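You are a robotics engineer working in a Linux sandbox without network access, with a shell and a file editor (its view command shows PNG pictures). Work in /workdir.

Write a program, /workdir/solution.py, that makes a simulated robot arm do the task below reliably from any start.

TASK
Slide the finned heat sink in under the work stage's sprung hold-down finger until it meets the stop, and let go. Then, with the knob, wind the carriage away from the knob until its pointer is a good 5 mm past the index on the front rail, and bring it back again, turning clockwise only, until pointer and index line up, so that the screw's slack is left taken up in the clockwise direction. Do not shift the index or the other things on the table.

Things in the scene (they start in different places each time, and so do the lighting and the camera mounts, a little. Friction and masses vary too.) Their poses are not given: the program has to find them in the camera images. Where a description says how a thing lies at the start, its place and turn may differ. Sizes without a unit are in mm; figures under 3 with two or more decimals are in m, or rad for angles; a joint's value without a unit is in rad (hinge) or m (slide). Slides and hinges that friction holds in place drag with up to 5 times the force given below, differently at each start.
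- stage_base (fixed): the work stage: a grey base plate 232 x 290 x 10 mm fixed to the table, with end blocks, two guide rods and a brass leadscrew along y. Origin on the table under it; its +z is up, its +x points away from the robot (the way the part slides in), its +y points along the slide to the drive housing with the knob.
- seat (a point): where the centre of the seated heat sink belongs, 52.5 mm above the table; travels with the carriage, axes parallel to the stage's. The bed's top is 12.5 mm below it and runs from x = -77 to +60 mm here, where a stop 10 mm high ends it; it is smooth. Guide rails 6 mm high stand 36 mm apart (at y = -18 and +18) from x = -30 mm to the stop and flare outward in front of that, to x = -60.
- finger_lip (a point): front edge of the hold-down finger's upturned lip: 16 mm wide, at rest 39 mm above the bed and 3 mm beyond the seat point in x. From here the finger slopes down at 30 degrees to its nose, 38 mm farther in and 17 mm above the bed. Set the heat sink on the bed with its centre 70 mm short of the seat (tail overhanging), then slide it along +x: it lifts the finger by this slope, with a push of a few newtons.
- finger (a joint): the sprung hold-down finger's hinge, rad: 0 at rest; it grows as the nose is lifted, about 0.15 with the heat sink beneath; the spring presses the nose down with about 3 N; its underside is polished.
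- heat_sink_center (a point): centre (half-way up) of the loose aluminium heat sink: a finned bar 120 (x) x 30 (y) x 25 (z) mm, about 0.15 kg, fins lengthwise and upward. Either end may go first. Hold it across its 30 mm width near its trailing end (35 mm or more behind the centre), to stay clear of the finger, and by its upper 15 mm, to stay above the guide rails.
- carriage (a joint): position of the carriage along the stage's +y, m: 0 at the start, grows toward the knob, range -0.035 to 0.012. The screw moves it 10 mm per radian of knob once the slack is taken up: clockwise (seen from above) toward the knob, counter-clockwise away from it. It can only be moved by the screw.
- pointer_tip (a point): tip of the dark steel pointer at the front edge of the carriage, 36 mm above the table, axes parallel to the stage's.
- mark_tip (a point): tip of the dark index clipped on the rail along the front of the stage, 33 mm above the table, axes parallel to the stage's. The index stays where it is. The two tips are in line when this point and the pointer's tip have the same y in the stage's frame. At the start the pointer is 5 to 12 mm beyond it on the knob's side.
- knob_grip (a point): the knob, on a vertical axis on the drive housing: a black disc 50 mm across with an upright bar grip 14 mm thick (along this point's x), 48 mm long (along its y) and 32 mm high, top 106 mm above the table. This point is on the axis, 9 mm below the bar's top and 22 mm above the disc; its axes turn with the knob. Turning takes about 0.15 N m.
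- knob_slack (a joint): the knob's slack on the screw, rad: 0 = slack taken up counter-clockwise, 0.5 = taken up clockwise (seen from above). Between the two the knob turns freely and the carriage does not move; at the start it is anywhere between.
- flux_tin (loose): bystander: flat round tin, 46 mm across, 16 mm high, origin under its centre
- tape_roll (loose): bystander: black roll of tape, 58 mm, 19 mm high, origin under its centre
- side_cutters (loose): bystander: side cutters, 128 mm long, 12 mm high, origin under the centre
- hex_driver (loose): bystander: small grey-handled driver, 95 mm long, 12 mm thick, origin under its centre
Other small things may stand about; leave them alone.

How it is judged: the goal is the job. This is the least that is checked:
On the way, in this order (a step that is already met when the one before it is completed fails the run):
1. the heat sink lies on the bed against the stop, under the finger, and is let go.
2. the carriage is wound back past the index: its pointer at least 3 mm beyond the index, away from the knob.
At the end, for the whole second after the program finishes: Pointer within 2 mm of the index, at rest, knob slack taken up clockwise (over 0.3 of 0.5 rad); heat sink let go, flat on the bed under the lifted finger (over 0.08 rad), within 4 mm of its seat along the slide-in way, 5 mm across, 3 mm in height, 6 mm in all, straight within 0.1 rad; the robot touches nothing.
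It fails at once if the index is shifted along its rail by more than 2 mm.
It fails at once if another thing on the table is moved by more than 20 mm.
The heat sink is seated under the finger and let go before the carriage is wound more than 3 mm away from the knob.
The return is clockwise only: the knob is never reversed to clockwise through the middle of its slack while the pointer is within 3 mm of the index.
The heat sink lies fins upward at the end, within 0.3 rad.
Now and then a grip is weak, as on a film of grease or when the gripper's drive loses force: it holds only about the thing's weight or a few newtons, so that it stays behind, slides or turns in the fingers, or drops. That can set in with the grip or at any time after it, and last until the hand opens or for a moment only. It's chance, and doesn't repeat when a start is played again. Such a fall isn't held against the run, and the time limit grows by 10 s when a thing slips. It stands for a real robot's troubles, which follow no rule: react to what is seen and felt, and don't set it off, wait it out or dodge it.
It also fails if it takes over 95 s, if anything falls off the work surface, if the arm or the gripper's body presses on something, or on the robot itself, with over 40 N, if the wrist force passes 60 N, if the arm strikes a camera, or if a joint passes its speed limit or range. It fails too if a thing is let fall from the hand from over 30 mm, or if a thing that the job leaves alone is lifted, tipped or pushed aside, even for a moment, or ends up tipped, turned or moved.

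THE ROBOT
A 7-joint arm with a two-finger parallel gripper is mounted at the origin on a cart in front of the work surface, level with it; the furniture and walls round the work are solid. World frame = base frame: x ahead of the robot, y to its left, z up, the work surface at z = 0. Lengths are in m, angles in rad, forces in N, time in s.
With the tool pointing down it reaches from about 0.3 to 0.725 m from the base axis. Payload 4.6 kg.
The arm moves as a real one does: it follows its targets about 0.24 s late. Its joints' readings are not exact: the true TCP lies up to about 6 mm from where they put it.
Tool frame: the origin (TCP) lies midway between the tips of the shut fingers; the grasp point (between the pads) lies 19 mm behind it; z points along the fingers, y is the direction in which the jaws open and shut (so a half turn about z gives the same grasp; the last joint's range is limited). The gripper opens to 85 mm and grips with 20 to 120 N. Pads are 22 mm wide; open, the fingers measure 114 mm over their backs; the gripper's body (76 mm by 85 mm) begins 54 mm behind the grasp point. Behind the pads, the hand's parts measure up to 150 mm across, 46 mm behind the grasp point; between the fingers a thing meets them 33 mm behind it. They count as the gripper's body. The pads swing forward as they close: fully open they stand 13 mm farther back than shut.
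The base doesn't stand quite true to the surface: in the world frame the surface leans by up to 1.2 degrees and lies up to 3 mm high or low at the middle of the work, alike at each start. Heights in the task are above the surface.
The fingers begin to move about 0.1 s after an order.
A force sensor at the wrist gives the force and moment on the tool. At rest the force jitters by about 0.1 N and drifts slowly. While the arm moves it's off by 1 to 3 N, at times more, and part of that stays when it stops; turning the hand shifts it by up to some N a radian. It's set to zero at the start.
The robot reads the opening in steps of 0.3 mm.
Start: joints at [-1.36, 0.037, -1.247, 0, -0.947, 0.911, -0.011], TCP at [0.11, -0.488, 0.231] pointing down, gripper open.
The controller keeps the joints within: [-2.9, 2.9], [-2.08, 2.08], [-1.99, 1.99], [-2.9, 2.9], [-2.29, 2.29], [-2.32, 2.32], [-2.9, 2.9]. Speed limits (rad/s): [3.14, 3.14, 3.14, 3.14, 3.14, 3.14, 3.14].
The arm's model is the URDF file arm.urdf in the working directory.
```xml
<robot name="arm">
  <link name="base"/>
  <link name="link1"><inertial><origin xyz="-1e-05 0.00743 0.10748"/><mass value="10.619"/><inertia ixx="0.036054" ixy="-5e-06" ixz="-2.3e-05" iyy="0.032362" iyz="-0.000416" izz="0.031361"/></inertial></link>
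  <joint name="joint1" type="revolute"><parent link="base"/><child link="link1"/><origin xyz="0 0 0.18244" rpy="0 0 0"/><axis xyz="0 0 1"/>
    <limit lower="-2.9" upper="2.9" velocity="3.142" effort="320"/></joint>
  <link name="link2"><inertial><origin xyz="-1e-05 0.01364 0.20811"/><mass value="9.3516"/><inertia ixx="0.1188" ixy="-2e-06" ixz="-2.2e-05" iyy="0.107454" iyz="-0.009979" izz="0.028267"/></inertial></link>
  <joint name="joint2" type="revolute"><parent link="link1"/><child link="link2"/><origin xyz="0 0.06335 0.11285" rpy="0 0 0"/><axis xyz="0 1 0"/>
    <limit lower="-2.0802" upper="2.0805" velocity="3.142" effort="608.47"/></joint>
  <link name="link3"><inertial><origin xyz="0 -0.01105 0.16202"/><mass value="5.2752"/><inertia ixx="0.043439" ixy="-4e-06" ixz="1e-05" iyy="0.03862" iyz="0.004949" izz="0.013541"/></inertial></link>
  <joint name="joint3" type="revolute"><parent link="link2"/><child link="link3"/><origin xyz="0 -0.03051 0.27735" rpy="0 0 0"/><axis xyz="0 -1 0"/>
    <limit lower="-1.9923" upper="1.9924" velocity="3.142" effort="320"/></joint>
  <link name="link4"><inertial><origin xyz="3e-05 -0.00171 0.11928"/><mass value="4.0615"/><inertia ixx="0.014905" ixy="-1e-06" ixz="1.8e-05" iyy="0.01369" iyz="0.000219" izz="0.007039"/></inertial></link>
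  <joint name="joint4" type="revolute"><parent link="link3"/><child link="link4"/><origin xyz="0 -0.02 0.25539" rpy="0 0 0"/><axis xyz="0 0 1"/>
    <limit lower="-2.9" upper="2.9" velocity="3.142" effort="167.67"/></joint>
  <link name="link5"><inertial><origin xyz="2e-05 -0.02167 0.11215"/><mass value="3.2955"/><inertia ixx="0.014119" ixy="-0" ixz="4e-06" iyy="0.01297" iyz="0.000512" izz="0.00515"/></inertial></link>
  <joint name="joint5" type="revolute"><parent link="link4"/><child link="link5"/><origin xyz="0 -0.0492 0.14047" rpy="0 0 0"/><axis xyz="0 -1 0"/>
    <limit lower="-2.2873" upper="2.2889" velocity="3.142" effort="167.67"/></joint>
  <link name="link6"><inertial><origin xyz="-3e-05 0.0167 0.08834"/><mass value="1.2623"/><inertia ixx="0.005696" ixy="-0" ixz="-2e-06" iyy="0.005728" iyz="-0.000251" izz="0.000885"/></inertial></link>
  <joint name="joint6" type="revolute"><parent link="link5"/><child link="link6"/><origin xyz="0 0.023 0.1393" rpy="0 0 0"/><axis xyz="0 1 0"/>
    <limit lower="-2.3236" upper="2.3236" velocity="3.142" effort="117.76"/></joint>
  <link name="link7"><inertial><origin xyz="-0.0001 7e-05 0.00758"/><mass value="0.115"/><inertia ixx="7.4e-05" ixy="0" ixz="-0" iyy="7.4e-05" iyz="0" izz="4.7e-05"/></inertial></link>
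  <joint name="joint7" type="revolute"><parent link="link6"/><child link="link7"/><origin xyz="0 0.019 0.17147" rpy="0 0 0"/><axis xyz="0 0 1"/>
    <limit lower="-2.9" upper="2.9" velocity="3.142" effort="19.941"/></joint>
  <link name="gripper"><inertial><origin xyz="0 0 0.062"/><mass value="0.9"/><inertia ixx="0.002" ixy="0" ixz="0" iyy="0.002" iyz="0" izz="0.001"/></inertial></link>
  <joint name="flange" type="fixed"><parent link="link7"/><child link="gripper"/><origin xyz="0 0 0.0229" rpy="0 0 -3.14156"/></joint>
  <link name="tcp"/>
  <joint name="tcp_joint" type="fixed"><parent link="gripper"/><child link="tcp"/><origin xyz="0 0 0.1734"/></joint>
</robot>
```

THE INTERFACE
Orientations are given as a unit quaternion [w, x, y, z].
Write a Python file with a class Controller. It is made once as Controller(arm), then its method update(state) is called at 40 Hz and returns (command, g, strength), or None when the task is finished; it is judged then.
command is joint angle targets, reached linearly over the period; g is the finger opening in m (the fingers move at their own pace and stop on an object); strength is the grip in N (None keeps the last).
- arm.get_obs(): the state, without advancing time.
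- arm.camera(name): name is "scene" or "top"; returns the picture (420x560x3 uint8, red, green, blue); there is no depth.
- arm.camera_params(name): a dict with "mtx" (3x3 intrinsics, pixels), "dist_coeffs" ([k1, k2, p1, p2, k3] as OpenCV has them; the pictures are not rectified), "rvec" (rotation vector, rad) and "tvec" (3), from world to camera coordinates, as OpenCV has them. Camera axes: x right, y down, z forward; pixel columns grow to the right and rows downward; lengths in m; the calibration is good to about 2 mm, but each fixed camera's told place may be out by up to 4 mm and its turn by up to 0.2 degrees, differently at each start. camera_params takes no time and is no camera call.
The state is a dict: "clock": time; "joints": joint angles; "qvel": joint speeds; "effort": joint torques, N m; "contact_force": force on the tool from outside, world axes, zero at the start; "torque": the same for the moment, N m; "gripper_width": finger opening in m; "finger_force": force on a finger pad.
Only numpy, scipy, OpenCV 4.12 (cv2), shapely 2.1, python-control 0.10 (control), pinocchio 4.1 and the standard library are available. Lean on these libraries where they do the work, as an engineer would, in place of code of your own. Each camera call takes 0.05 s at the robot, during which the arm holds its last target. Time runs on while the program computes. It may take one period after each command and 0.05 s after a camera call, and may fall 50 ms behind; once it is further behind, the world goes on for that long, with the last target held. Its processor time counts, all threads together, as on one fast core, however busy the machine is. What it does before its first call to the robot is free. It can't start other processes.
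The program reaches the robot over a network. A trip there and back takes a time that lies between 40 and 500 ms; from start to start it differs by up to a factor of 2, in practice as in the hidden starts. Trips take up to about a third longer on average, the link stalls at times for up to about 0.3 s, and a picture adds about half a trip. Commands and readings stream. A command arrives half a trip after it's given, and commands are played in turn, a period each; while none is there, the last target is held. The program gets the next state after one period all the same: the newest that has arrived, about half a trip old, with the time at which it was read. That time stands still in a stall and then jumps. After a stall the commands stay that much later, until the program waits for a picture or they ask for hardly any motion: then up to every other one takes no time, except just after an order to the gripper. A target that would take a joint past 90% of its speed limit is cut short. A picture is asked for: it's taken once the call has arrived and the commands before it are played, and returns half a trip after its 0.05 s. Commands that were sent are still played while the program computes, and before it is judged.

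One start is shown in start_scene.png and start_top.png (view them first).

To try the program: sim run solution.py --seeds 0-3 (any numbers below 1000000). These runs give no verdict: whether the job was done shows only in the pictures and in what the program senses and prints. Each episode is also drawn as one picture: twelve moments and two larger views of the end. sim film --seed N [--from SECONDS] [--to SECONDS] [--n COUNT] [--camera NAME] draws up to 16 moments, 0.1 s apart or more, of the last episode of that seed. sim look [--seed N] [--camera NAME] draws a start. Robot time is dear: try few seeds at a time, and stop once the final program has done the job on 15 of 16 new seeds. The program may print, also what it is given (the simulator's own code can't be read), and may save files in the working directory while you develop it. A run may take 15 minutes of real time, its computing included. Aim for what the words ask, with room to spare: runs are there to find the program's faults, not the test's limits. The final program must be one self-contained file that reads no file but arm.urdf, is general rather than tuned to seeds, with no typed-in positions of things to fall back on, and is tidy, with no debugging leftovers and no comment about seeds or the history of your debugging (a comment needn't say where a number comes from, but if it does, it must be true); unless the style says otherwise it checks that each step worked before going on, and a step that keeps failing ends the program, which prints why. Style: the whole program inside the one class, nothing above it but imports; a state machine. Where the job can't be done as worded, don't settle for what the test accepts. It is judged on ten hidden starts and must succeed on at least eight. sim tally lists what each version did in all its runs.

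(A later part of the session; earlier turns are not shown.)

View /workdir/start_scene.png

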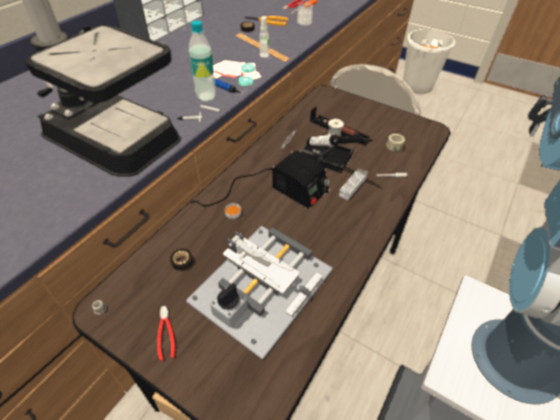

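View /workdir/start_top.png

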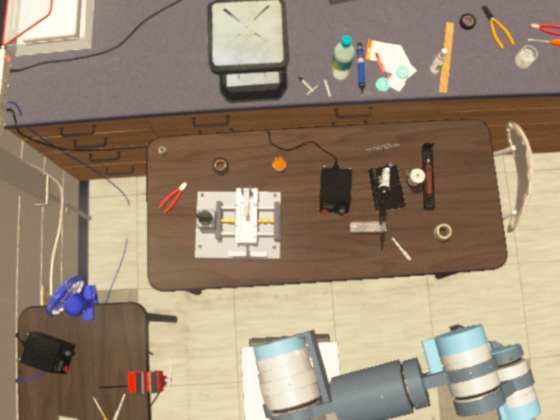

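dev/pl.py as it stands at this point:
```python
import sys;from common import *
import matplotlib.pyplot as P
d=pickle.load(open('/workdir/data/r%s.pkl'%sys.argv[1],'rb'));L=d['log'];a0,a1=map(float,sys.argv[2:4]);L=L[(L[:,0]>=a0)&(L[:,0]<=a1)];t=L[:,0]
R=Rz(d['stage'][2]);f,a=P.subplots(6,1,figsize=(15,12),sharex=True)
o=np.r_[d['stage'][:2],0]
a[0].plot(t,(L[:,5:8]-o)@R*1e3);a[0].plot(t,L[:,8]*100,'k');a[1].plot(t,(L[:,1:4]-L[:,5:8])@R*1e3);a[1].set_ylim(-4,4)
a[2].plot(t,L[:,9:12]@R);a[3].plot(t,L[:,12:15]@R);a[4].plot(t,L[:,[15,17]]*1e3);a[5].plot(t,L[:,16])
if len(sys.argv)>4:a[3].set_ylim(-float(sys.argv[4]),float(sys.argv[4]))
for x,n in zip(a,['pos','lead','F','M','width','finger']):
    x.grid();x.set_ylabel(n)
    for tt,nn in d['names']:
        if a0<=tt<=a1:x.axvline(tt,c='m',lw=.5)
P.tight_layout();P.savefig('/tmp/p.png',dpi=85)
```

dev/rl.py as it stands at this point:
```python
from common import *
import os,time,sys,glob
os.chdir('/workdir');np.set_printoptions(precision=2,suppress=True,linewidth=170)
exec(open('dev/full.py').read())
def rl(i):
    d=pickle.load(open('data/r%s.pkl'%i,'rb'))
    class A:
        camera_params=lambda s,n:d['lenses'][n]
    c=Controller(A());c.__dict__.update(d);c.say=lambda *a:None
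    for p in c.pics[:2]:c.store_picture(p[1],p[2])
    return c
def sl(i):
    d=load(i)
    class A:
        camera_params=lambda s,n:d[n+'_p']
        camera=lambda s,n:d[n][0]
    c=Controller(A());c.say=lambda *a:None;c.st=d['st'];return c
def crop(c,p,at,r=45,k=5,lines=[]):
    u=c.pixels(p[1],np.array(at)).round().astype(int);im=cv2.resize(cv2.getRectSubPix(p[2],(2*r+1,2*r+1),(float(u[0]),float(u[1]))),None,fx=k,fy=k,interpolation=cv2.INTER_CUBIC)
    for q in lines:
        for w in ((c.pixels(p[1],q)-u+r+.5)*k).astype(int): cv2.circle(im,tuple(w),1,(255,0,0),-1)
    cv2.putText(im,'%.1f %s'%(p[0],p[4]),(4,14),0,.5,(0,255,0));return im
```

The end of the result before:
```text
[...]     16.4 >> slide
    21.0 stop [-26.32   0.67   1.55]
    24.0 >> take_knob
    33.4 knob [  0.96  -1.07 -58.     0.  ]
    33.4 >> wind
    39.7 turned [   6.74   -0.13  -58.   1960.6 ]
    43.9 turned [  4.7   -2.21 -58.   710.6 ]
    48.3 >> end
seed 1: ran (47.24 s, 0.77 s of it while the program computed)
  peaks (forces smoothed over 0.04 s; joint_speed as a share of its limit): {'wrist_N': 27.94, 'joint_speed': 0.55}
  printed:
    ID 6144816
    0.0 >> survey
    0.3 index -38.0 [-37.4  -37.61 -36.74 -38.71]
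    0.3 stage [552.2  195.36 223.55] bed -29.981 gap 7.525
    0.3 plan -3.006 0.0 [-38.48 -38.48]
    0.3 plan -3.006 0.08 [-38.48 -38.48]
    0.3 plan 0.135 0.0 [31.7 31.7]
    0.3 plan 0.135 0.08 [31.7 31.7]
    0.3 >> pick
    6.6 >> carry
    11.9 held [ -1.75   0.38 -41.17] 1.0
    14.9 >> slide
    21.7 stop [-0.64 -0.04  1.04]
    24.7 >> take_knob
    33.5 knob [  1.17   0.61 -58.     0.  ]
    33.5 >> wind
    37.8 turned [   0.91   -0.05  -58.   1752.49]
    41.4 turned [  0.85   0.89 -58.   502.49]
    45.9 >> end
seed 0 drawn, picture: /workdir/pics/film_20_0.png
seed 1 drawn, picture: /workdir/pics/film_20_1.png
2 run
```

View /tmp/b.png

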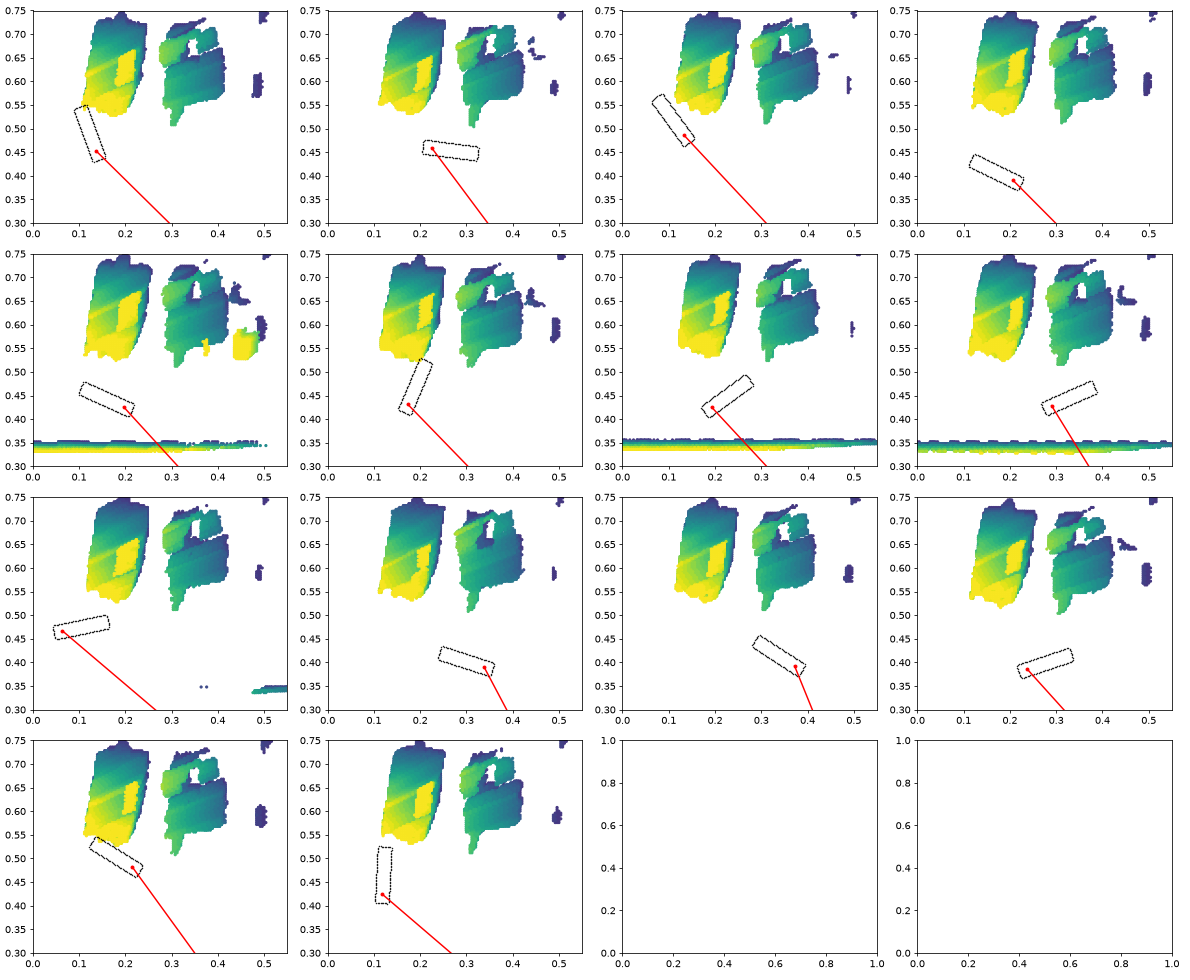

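```bash
cd /workdir/dev; python3 pl.py 6127422 5 46; cp /tmp/p.png /tmp/a.png;python3 pl.py 6144816 5 44
python3 -c "
from rl import *
L=[]
for i in (6127422,6144816):
  c=rl(i);print(c.bed_start)
  for p in c.pics[2:]:
    L.append(crop(c,p,c.to_table(c.stage,[0,-.01,.04]) if p[4]!='carry' else p[3][:3],55,3))
    c.store_picture(p[1],p[2]);y=c.bed_y if p[4]!='wind' else c.stripe(-.056,.04,.036,1)
    print(p[0],p[1],y*1e3,(c.bed_edges(p[1],y,.004)-c.bed_start[p[1]]+c.bed_y-c.index_y)*1e3)
  L.append(L[0]*0)
save('b',grid(L,6))
"
```

View /tmp/a.png

View /tmp/p.png

View /tmp/b.png

```text
{'top': array([-0.03, -0.03, -0.03, -0.03]), 'scene': array([-0.03, -0.03, -0.03, -0.03])}
8.5167 scene -30.25349698730491 [9.71 9.53 9.73 9.56]
11.9167 scene -30.25349698730491 [9.67 9.66 9.67 9.61]
22.0417 scene -30.25349698730491 [9.93  nan 9.61 9.51]
23.7417 scene -30.25349698730491 [ 9.63 11.61  9.69  9.63]
26.8583 top -30.25349698730491 [ 7.91 11.48   nan 10.58]
26.8583 scene -30.25349698730491 [ 9.64 11.05  9.17 10.65]
39.2583 top -29.999999999999957 [nan nan nan nan]
39.2583 scene -43.99999999999997 [-4.74 -2.98   nan -3.9 ]
43.4333 top -43.99999999999997 [ nan 3.12  nan 3.11]
43.4333 scene -36.999999999999964 [2.53 4.1   nan 3.08]
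47.8 top -36.999999999999964 [ nan 2.49 2.69 2.24]
47.8 scene -37.999999999999964 [2.59 2.26 2.59 1.97]
{'top': array([-0.03, -0.03, -0.03, -0.03]), 'scene': array([-0.03, -0.03, -0.03, -0.03])}
8.4333 scene -29.981486255733476 [7.64 7.47 7.63 7.65]
11.7 scene -29.981486255733476 [7.67 7.43 7.59 7.53]
22.8 scene -29.981486255733476 [8.53 8.97 7.46 7.62]
24.45 scene -29.981486255733476 [8.49  nan 7.62 7.52]
26.9417 top -29.981486255733476 [7.49 7.58 7.44 7.73]
26.9417 scene -29.981486255733476 [7.36 7.86  nan  nan]
37.45 top -29.999999999999957 [nan nan nan nan]
37.45 scene -46.99999999999997 [-9.99 -9.67   nan   nan]
40.9667 top -46.99999999999997 [-2.89   nan -2.66 -3.24]
40.9667 scene -39.999999999999964 [-2.79 -2.3    nan   nan]
45.4583 top -39.999999999999964 [-2.41 -2.99 -2.43 -3.04]
45.4583 scene -39.999999999999964 [-2.36 -2.92 -2.29   nan]
```

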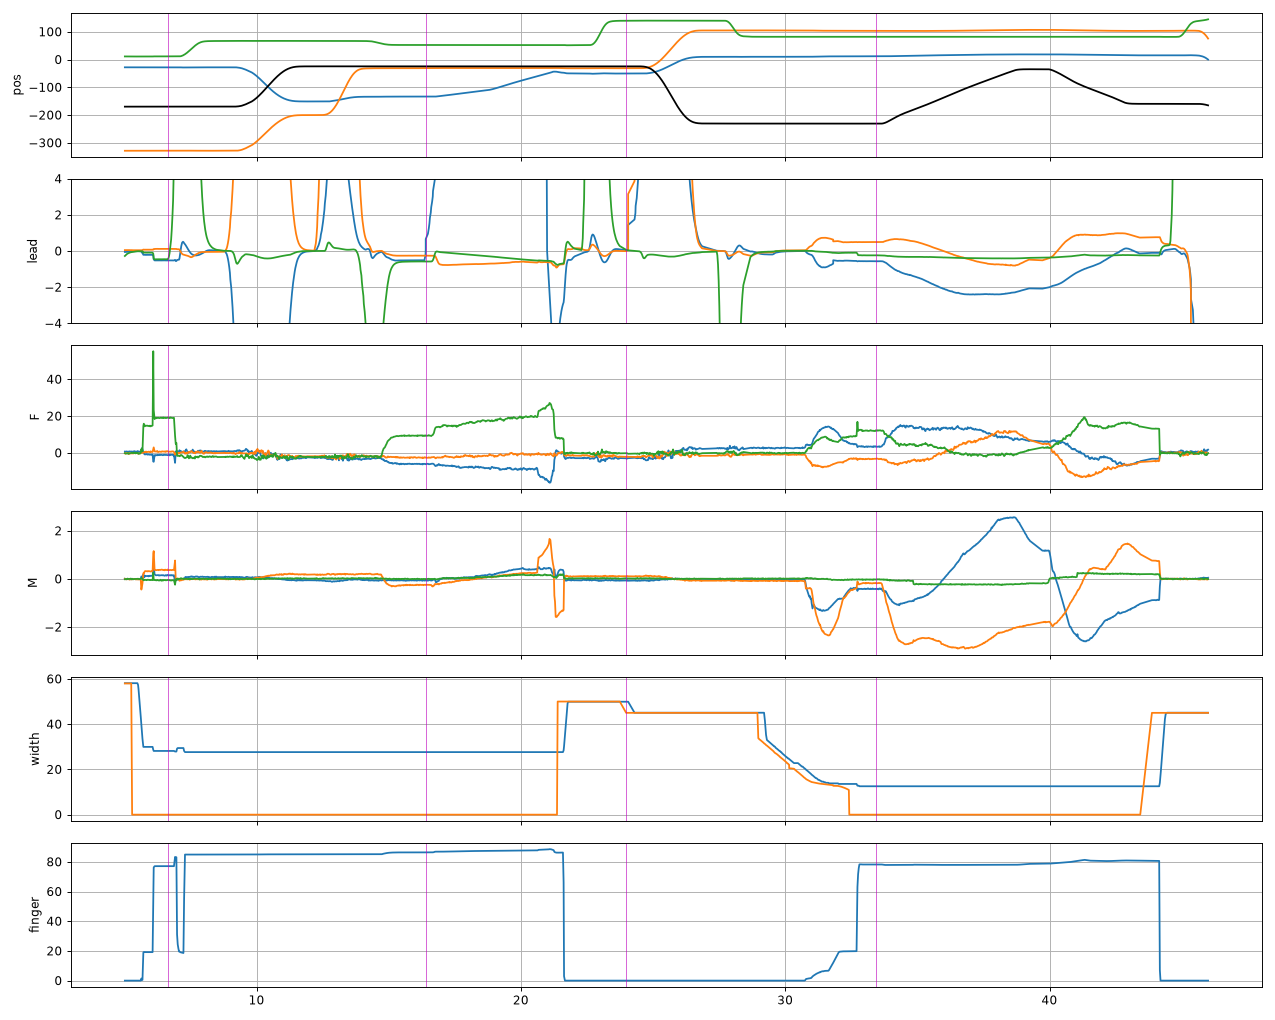

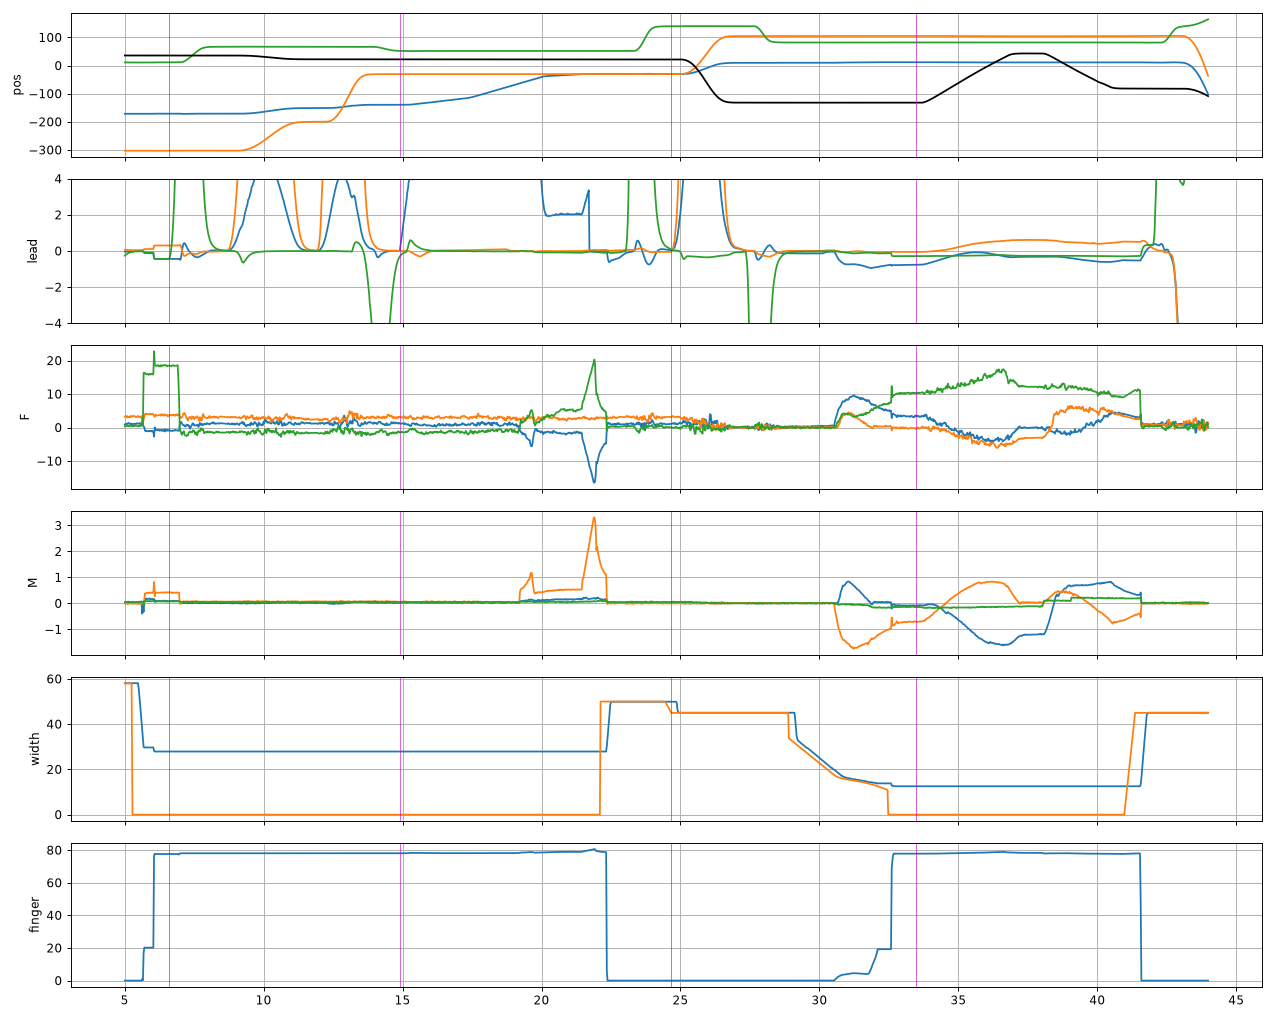

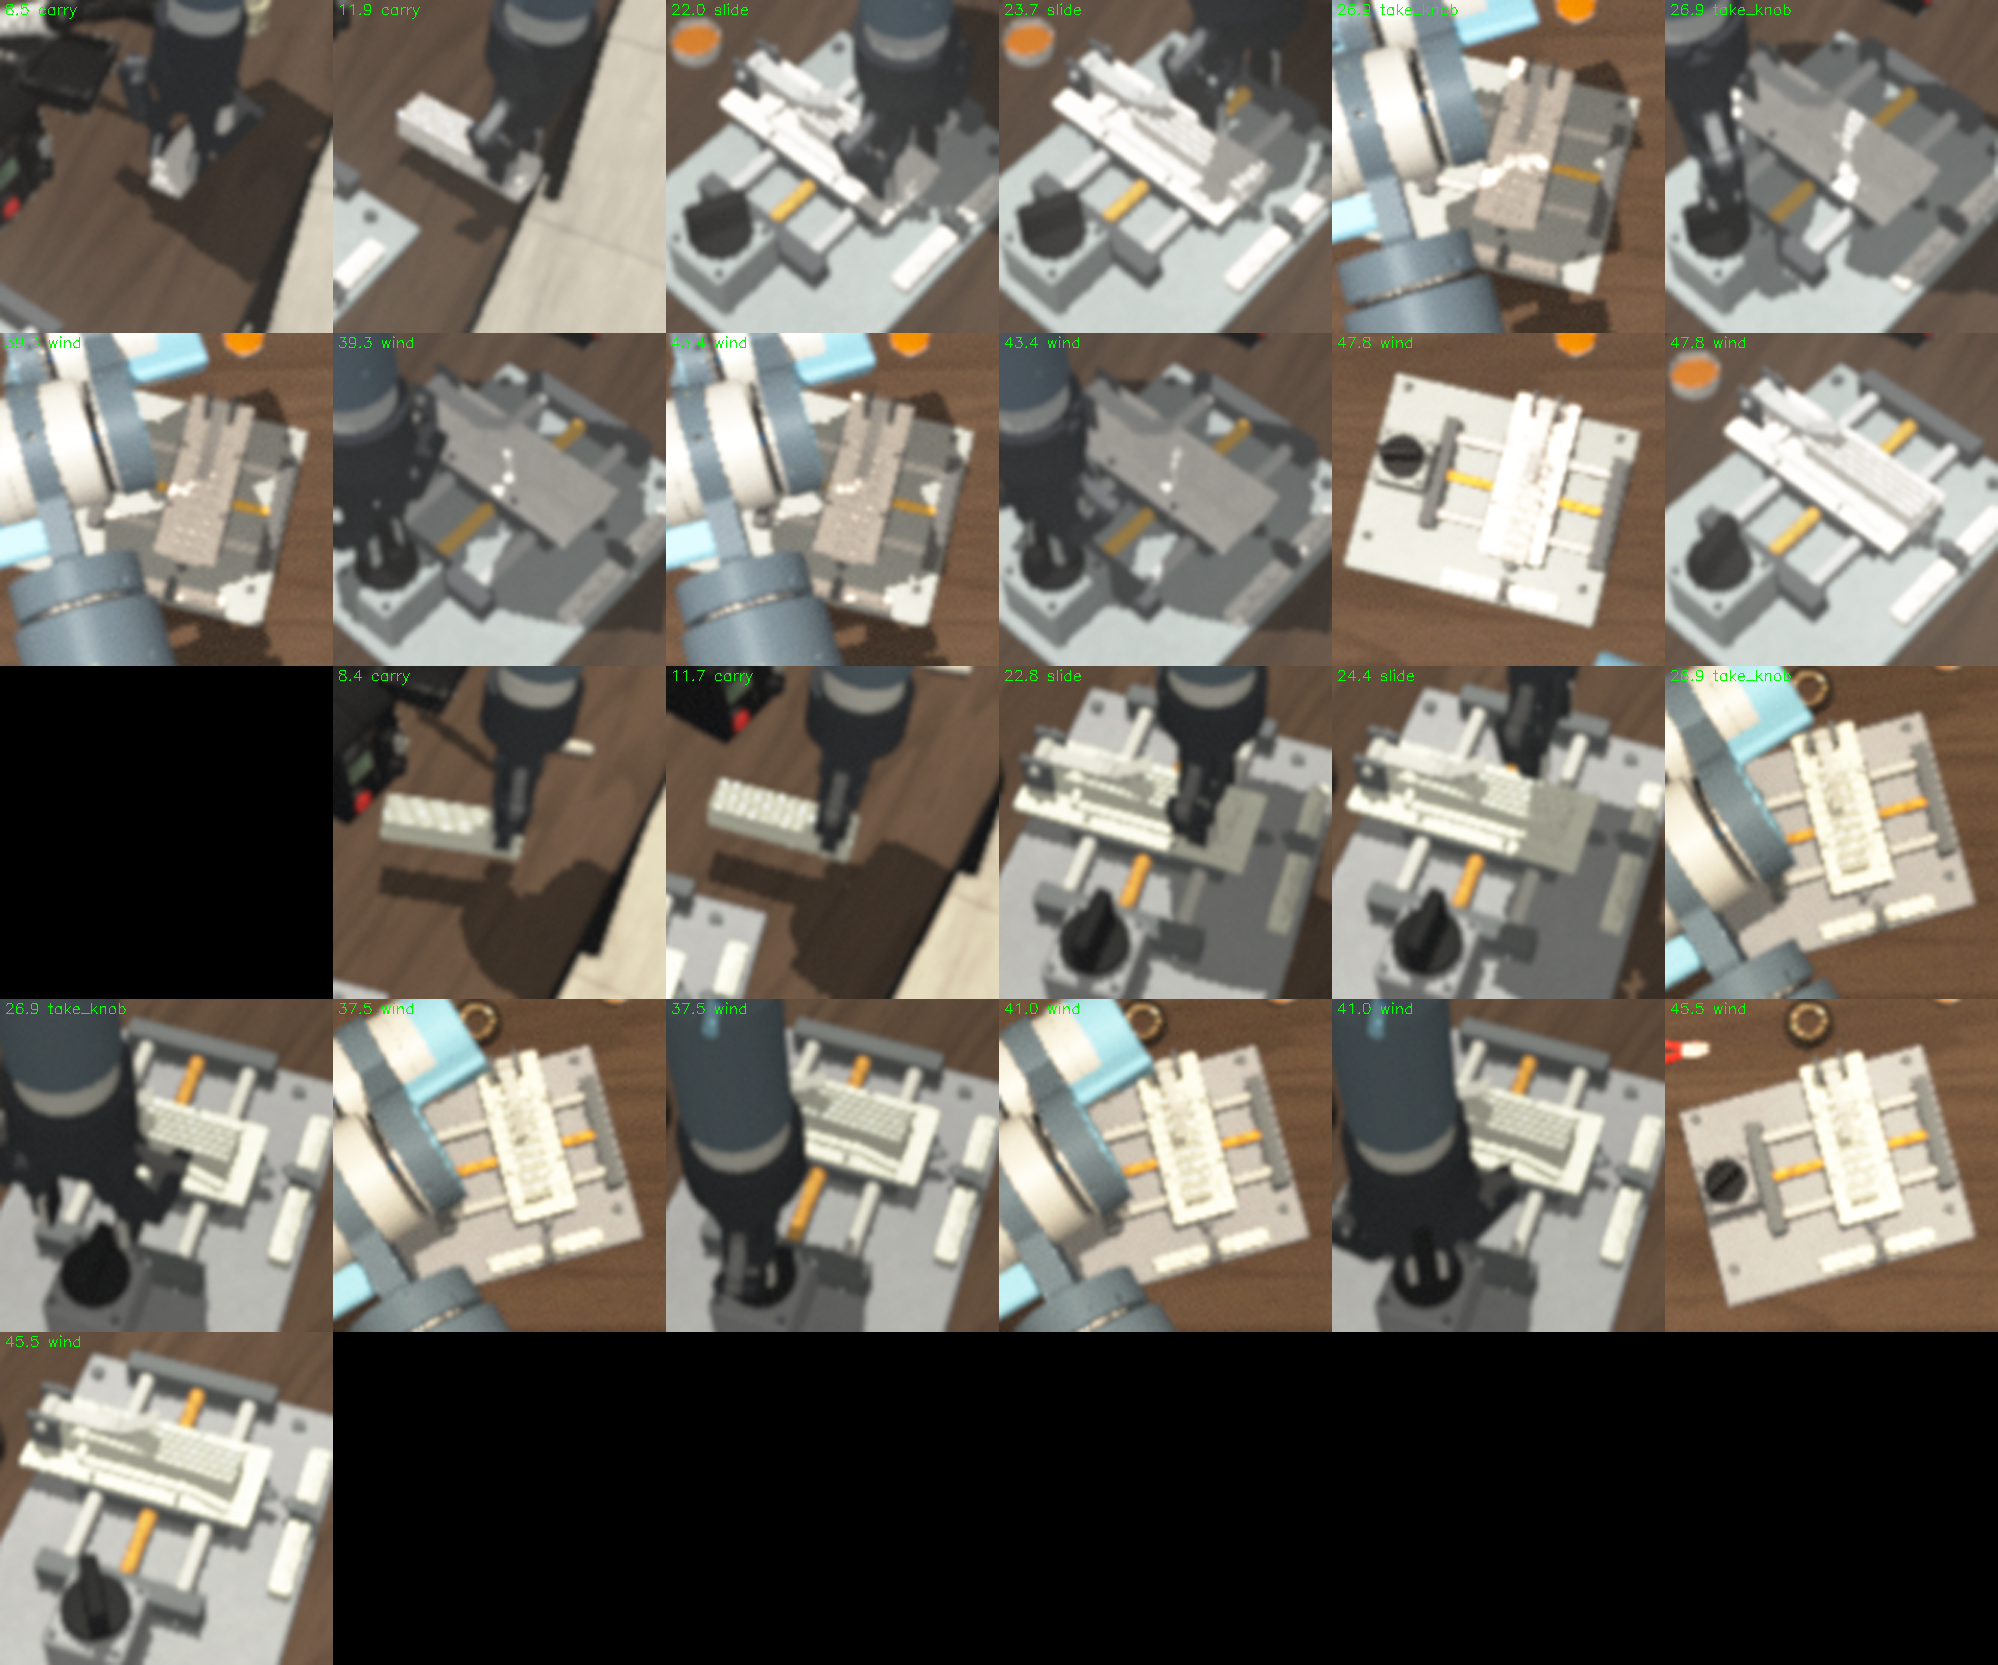

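```bash
cd /workdir/dev; cat > c1.py <<'E'
from rl import *
I=[]
for i in (6127422,6144816):
  c=rl(i);L=c.log
  p=c.pics[3];c.store_picture(p[1],p[2]);h=p[3];s=np.r_[(h[:3]+Rz(h[3])@[.041,0,0])[:2],h[3]];e=c.held_sink_error(s)
  s2=s+c.stage_seen['scene']-c.stage;s2[:2]+=(Rz(s[2])@e)[:2]
  P,N=c.sink_silhouette('scene',s2,.056);I.append(crop(c,p,np.r_[s[:2],.06],30,10,[c.to_table(s2,P)]))
  t0,t1=[t for t,n in c.names if n in('slide','take_knob')];m=(L[:,0]>t0+1)&(L[:,0]<t1);My=(L[m,12:15]@Rz(c.stage[2]))[:,1];k=np.argmax(np.diff(My)>.15);print('finger contact',(c.to_stage(L[m][k,5:7])[0]+.031+e[0])*1e3)
  t0=[t for t,n in c.names if n=='wind'][0];m=(L[:,0]>t0)&(L[:,15]<.014);K=L[m]
  u=np.linalg.lstsq(np.c_[np.ones(len(K)),np.exp(1j*K[:,8])],K[:,5]+1j*K[:,6])[0]
  print('axis err',[(np.r_[u[0].real,u[0].imag]-c.to_table(st,[.01,.105,0])[:2])*1e3 for st in c.stage_seen.values()],u[1]*1e3)
  for p in c.pics[-2:]:c.store_picture(p[1],p[2])
  print('knob',c.find_knob(),c.wrap(K[-1,8]-np.pi/2-c.stage[2],np.pi))
  def E(cam,y): return np.array([[c.side_edge(cam,np.linspace(x,x+.024,13),y+sd*.0366,.04,sd,.004)-sd*.0366 for x in np.linspace(-.062,.092,7)] for sd in(1,-1)])
  B={}
  for p in c.pics[:2]:c.store_picture(p[1],p[2]);B[p[1]]=E(p[1],-.03)
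  for p in c.pics[-4:]:c.store_picture(p[1],p[2]);print(p[1],(E(p[1],-.0385)-B[p[1]]).ravel()*1e3)
save('b',grid(I,2))
for i in range(12):
    c=sl(i);c.update(c.st);c.stage_seen=c.find_stage();print(round(c.find_knob(),2),end=' ')
E
python3 c1.py
```

View /tmp/b.png

```text
finger contact -35.75002185693271
axis err [array([-0.14,  2.26]), array([7.86, 1.24])] (4.582560638247161-0.17631356572315668j)
knob 0.3092036732051051 0.22000394647506116
top [-9.27   nan -8.73 -8.63 -8.97 -8.43   nan -5.29 -5.3  -5.28 -5.18 -4.95 -5.82 -6.32]
scene [-7.24 -7.36 -7.19 -7.23 -7.04   nan   nan -5.55 -5.94 -5.79 -6.     nan -5.66 -6.95]
top [-7.13 -6.89 -7.06 -7.05 -7.28 -6.58 -6.95 -7.21 -7.53 -7.05 -7.13 -7.21 -7.33 -7.18]
scene [-7.05 -6.98 -7.06 -7.03 -7.07 -7.01 -7.05 -7.38 -7.48 -7.2  -7.52   nan -7.11 -7.88]
finger contact -33.98600121644587
axis err [array([ 5.23, -1.39]), array([0.22, 0.77])] (-0.9479747901968469-0.09584051564611432j)
knob 0.5492036732051053 0.5309780366774741
top [-10.39  -9.97 -10.65 -10.16    nan -10.33 -10.25 -10.23 -10.13 -10.   -10.01 -10.15 -10.02 -10.47]
scene [-10.26 -10.41    nan    nan    nan    nan    nan  -9.82  -9.63  -9.71  -9.51    nan    nan    nan]
top [ -9.98  -9.85 -10.27  -9.99    nan -10.07 -10.14 -10.5  -10.36 -10.39 -10.1  -10.12 -10.14 -10.77]
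scene [ -9.87  -9.94  -9.92  -9.9   -9.93  -9.83  -9.86 -10.4  -10.08 -10.06    nan    nan -10.02    nan]
0.03 -0.49 -0.33 0.03 -0.49 -0.33 -0.05 -0.21 -0.17 -0.13 -0.53 -0.33
```

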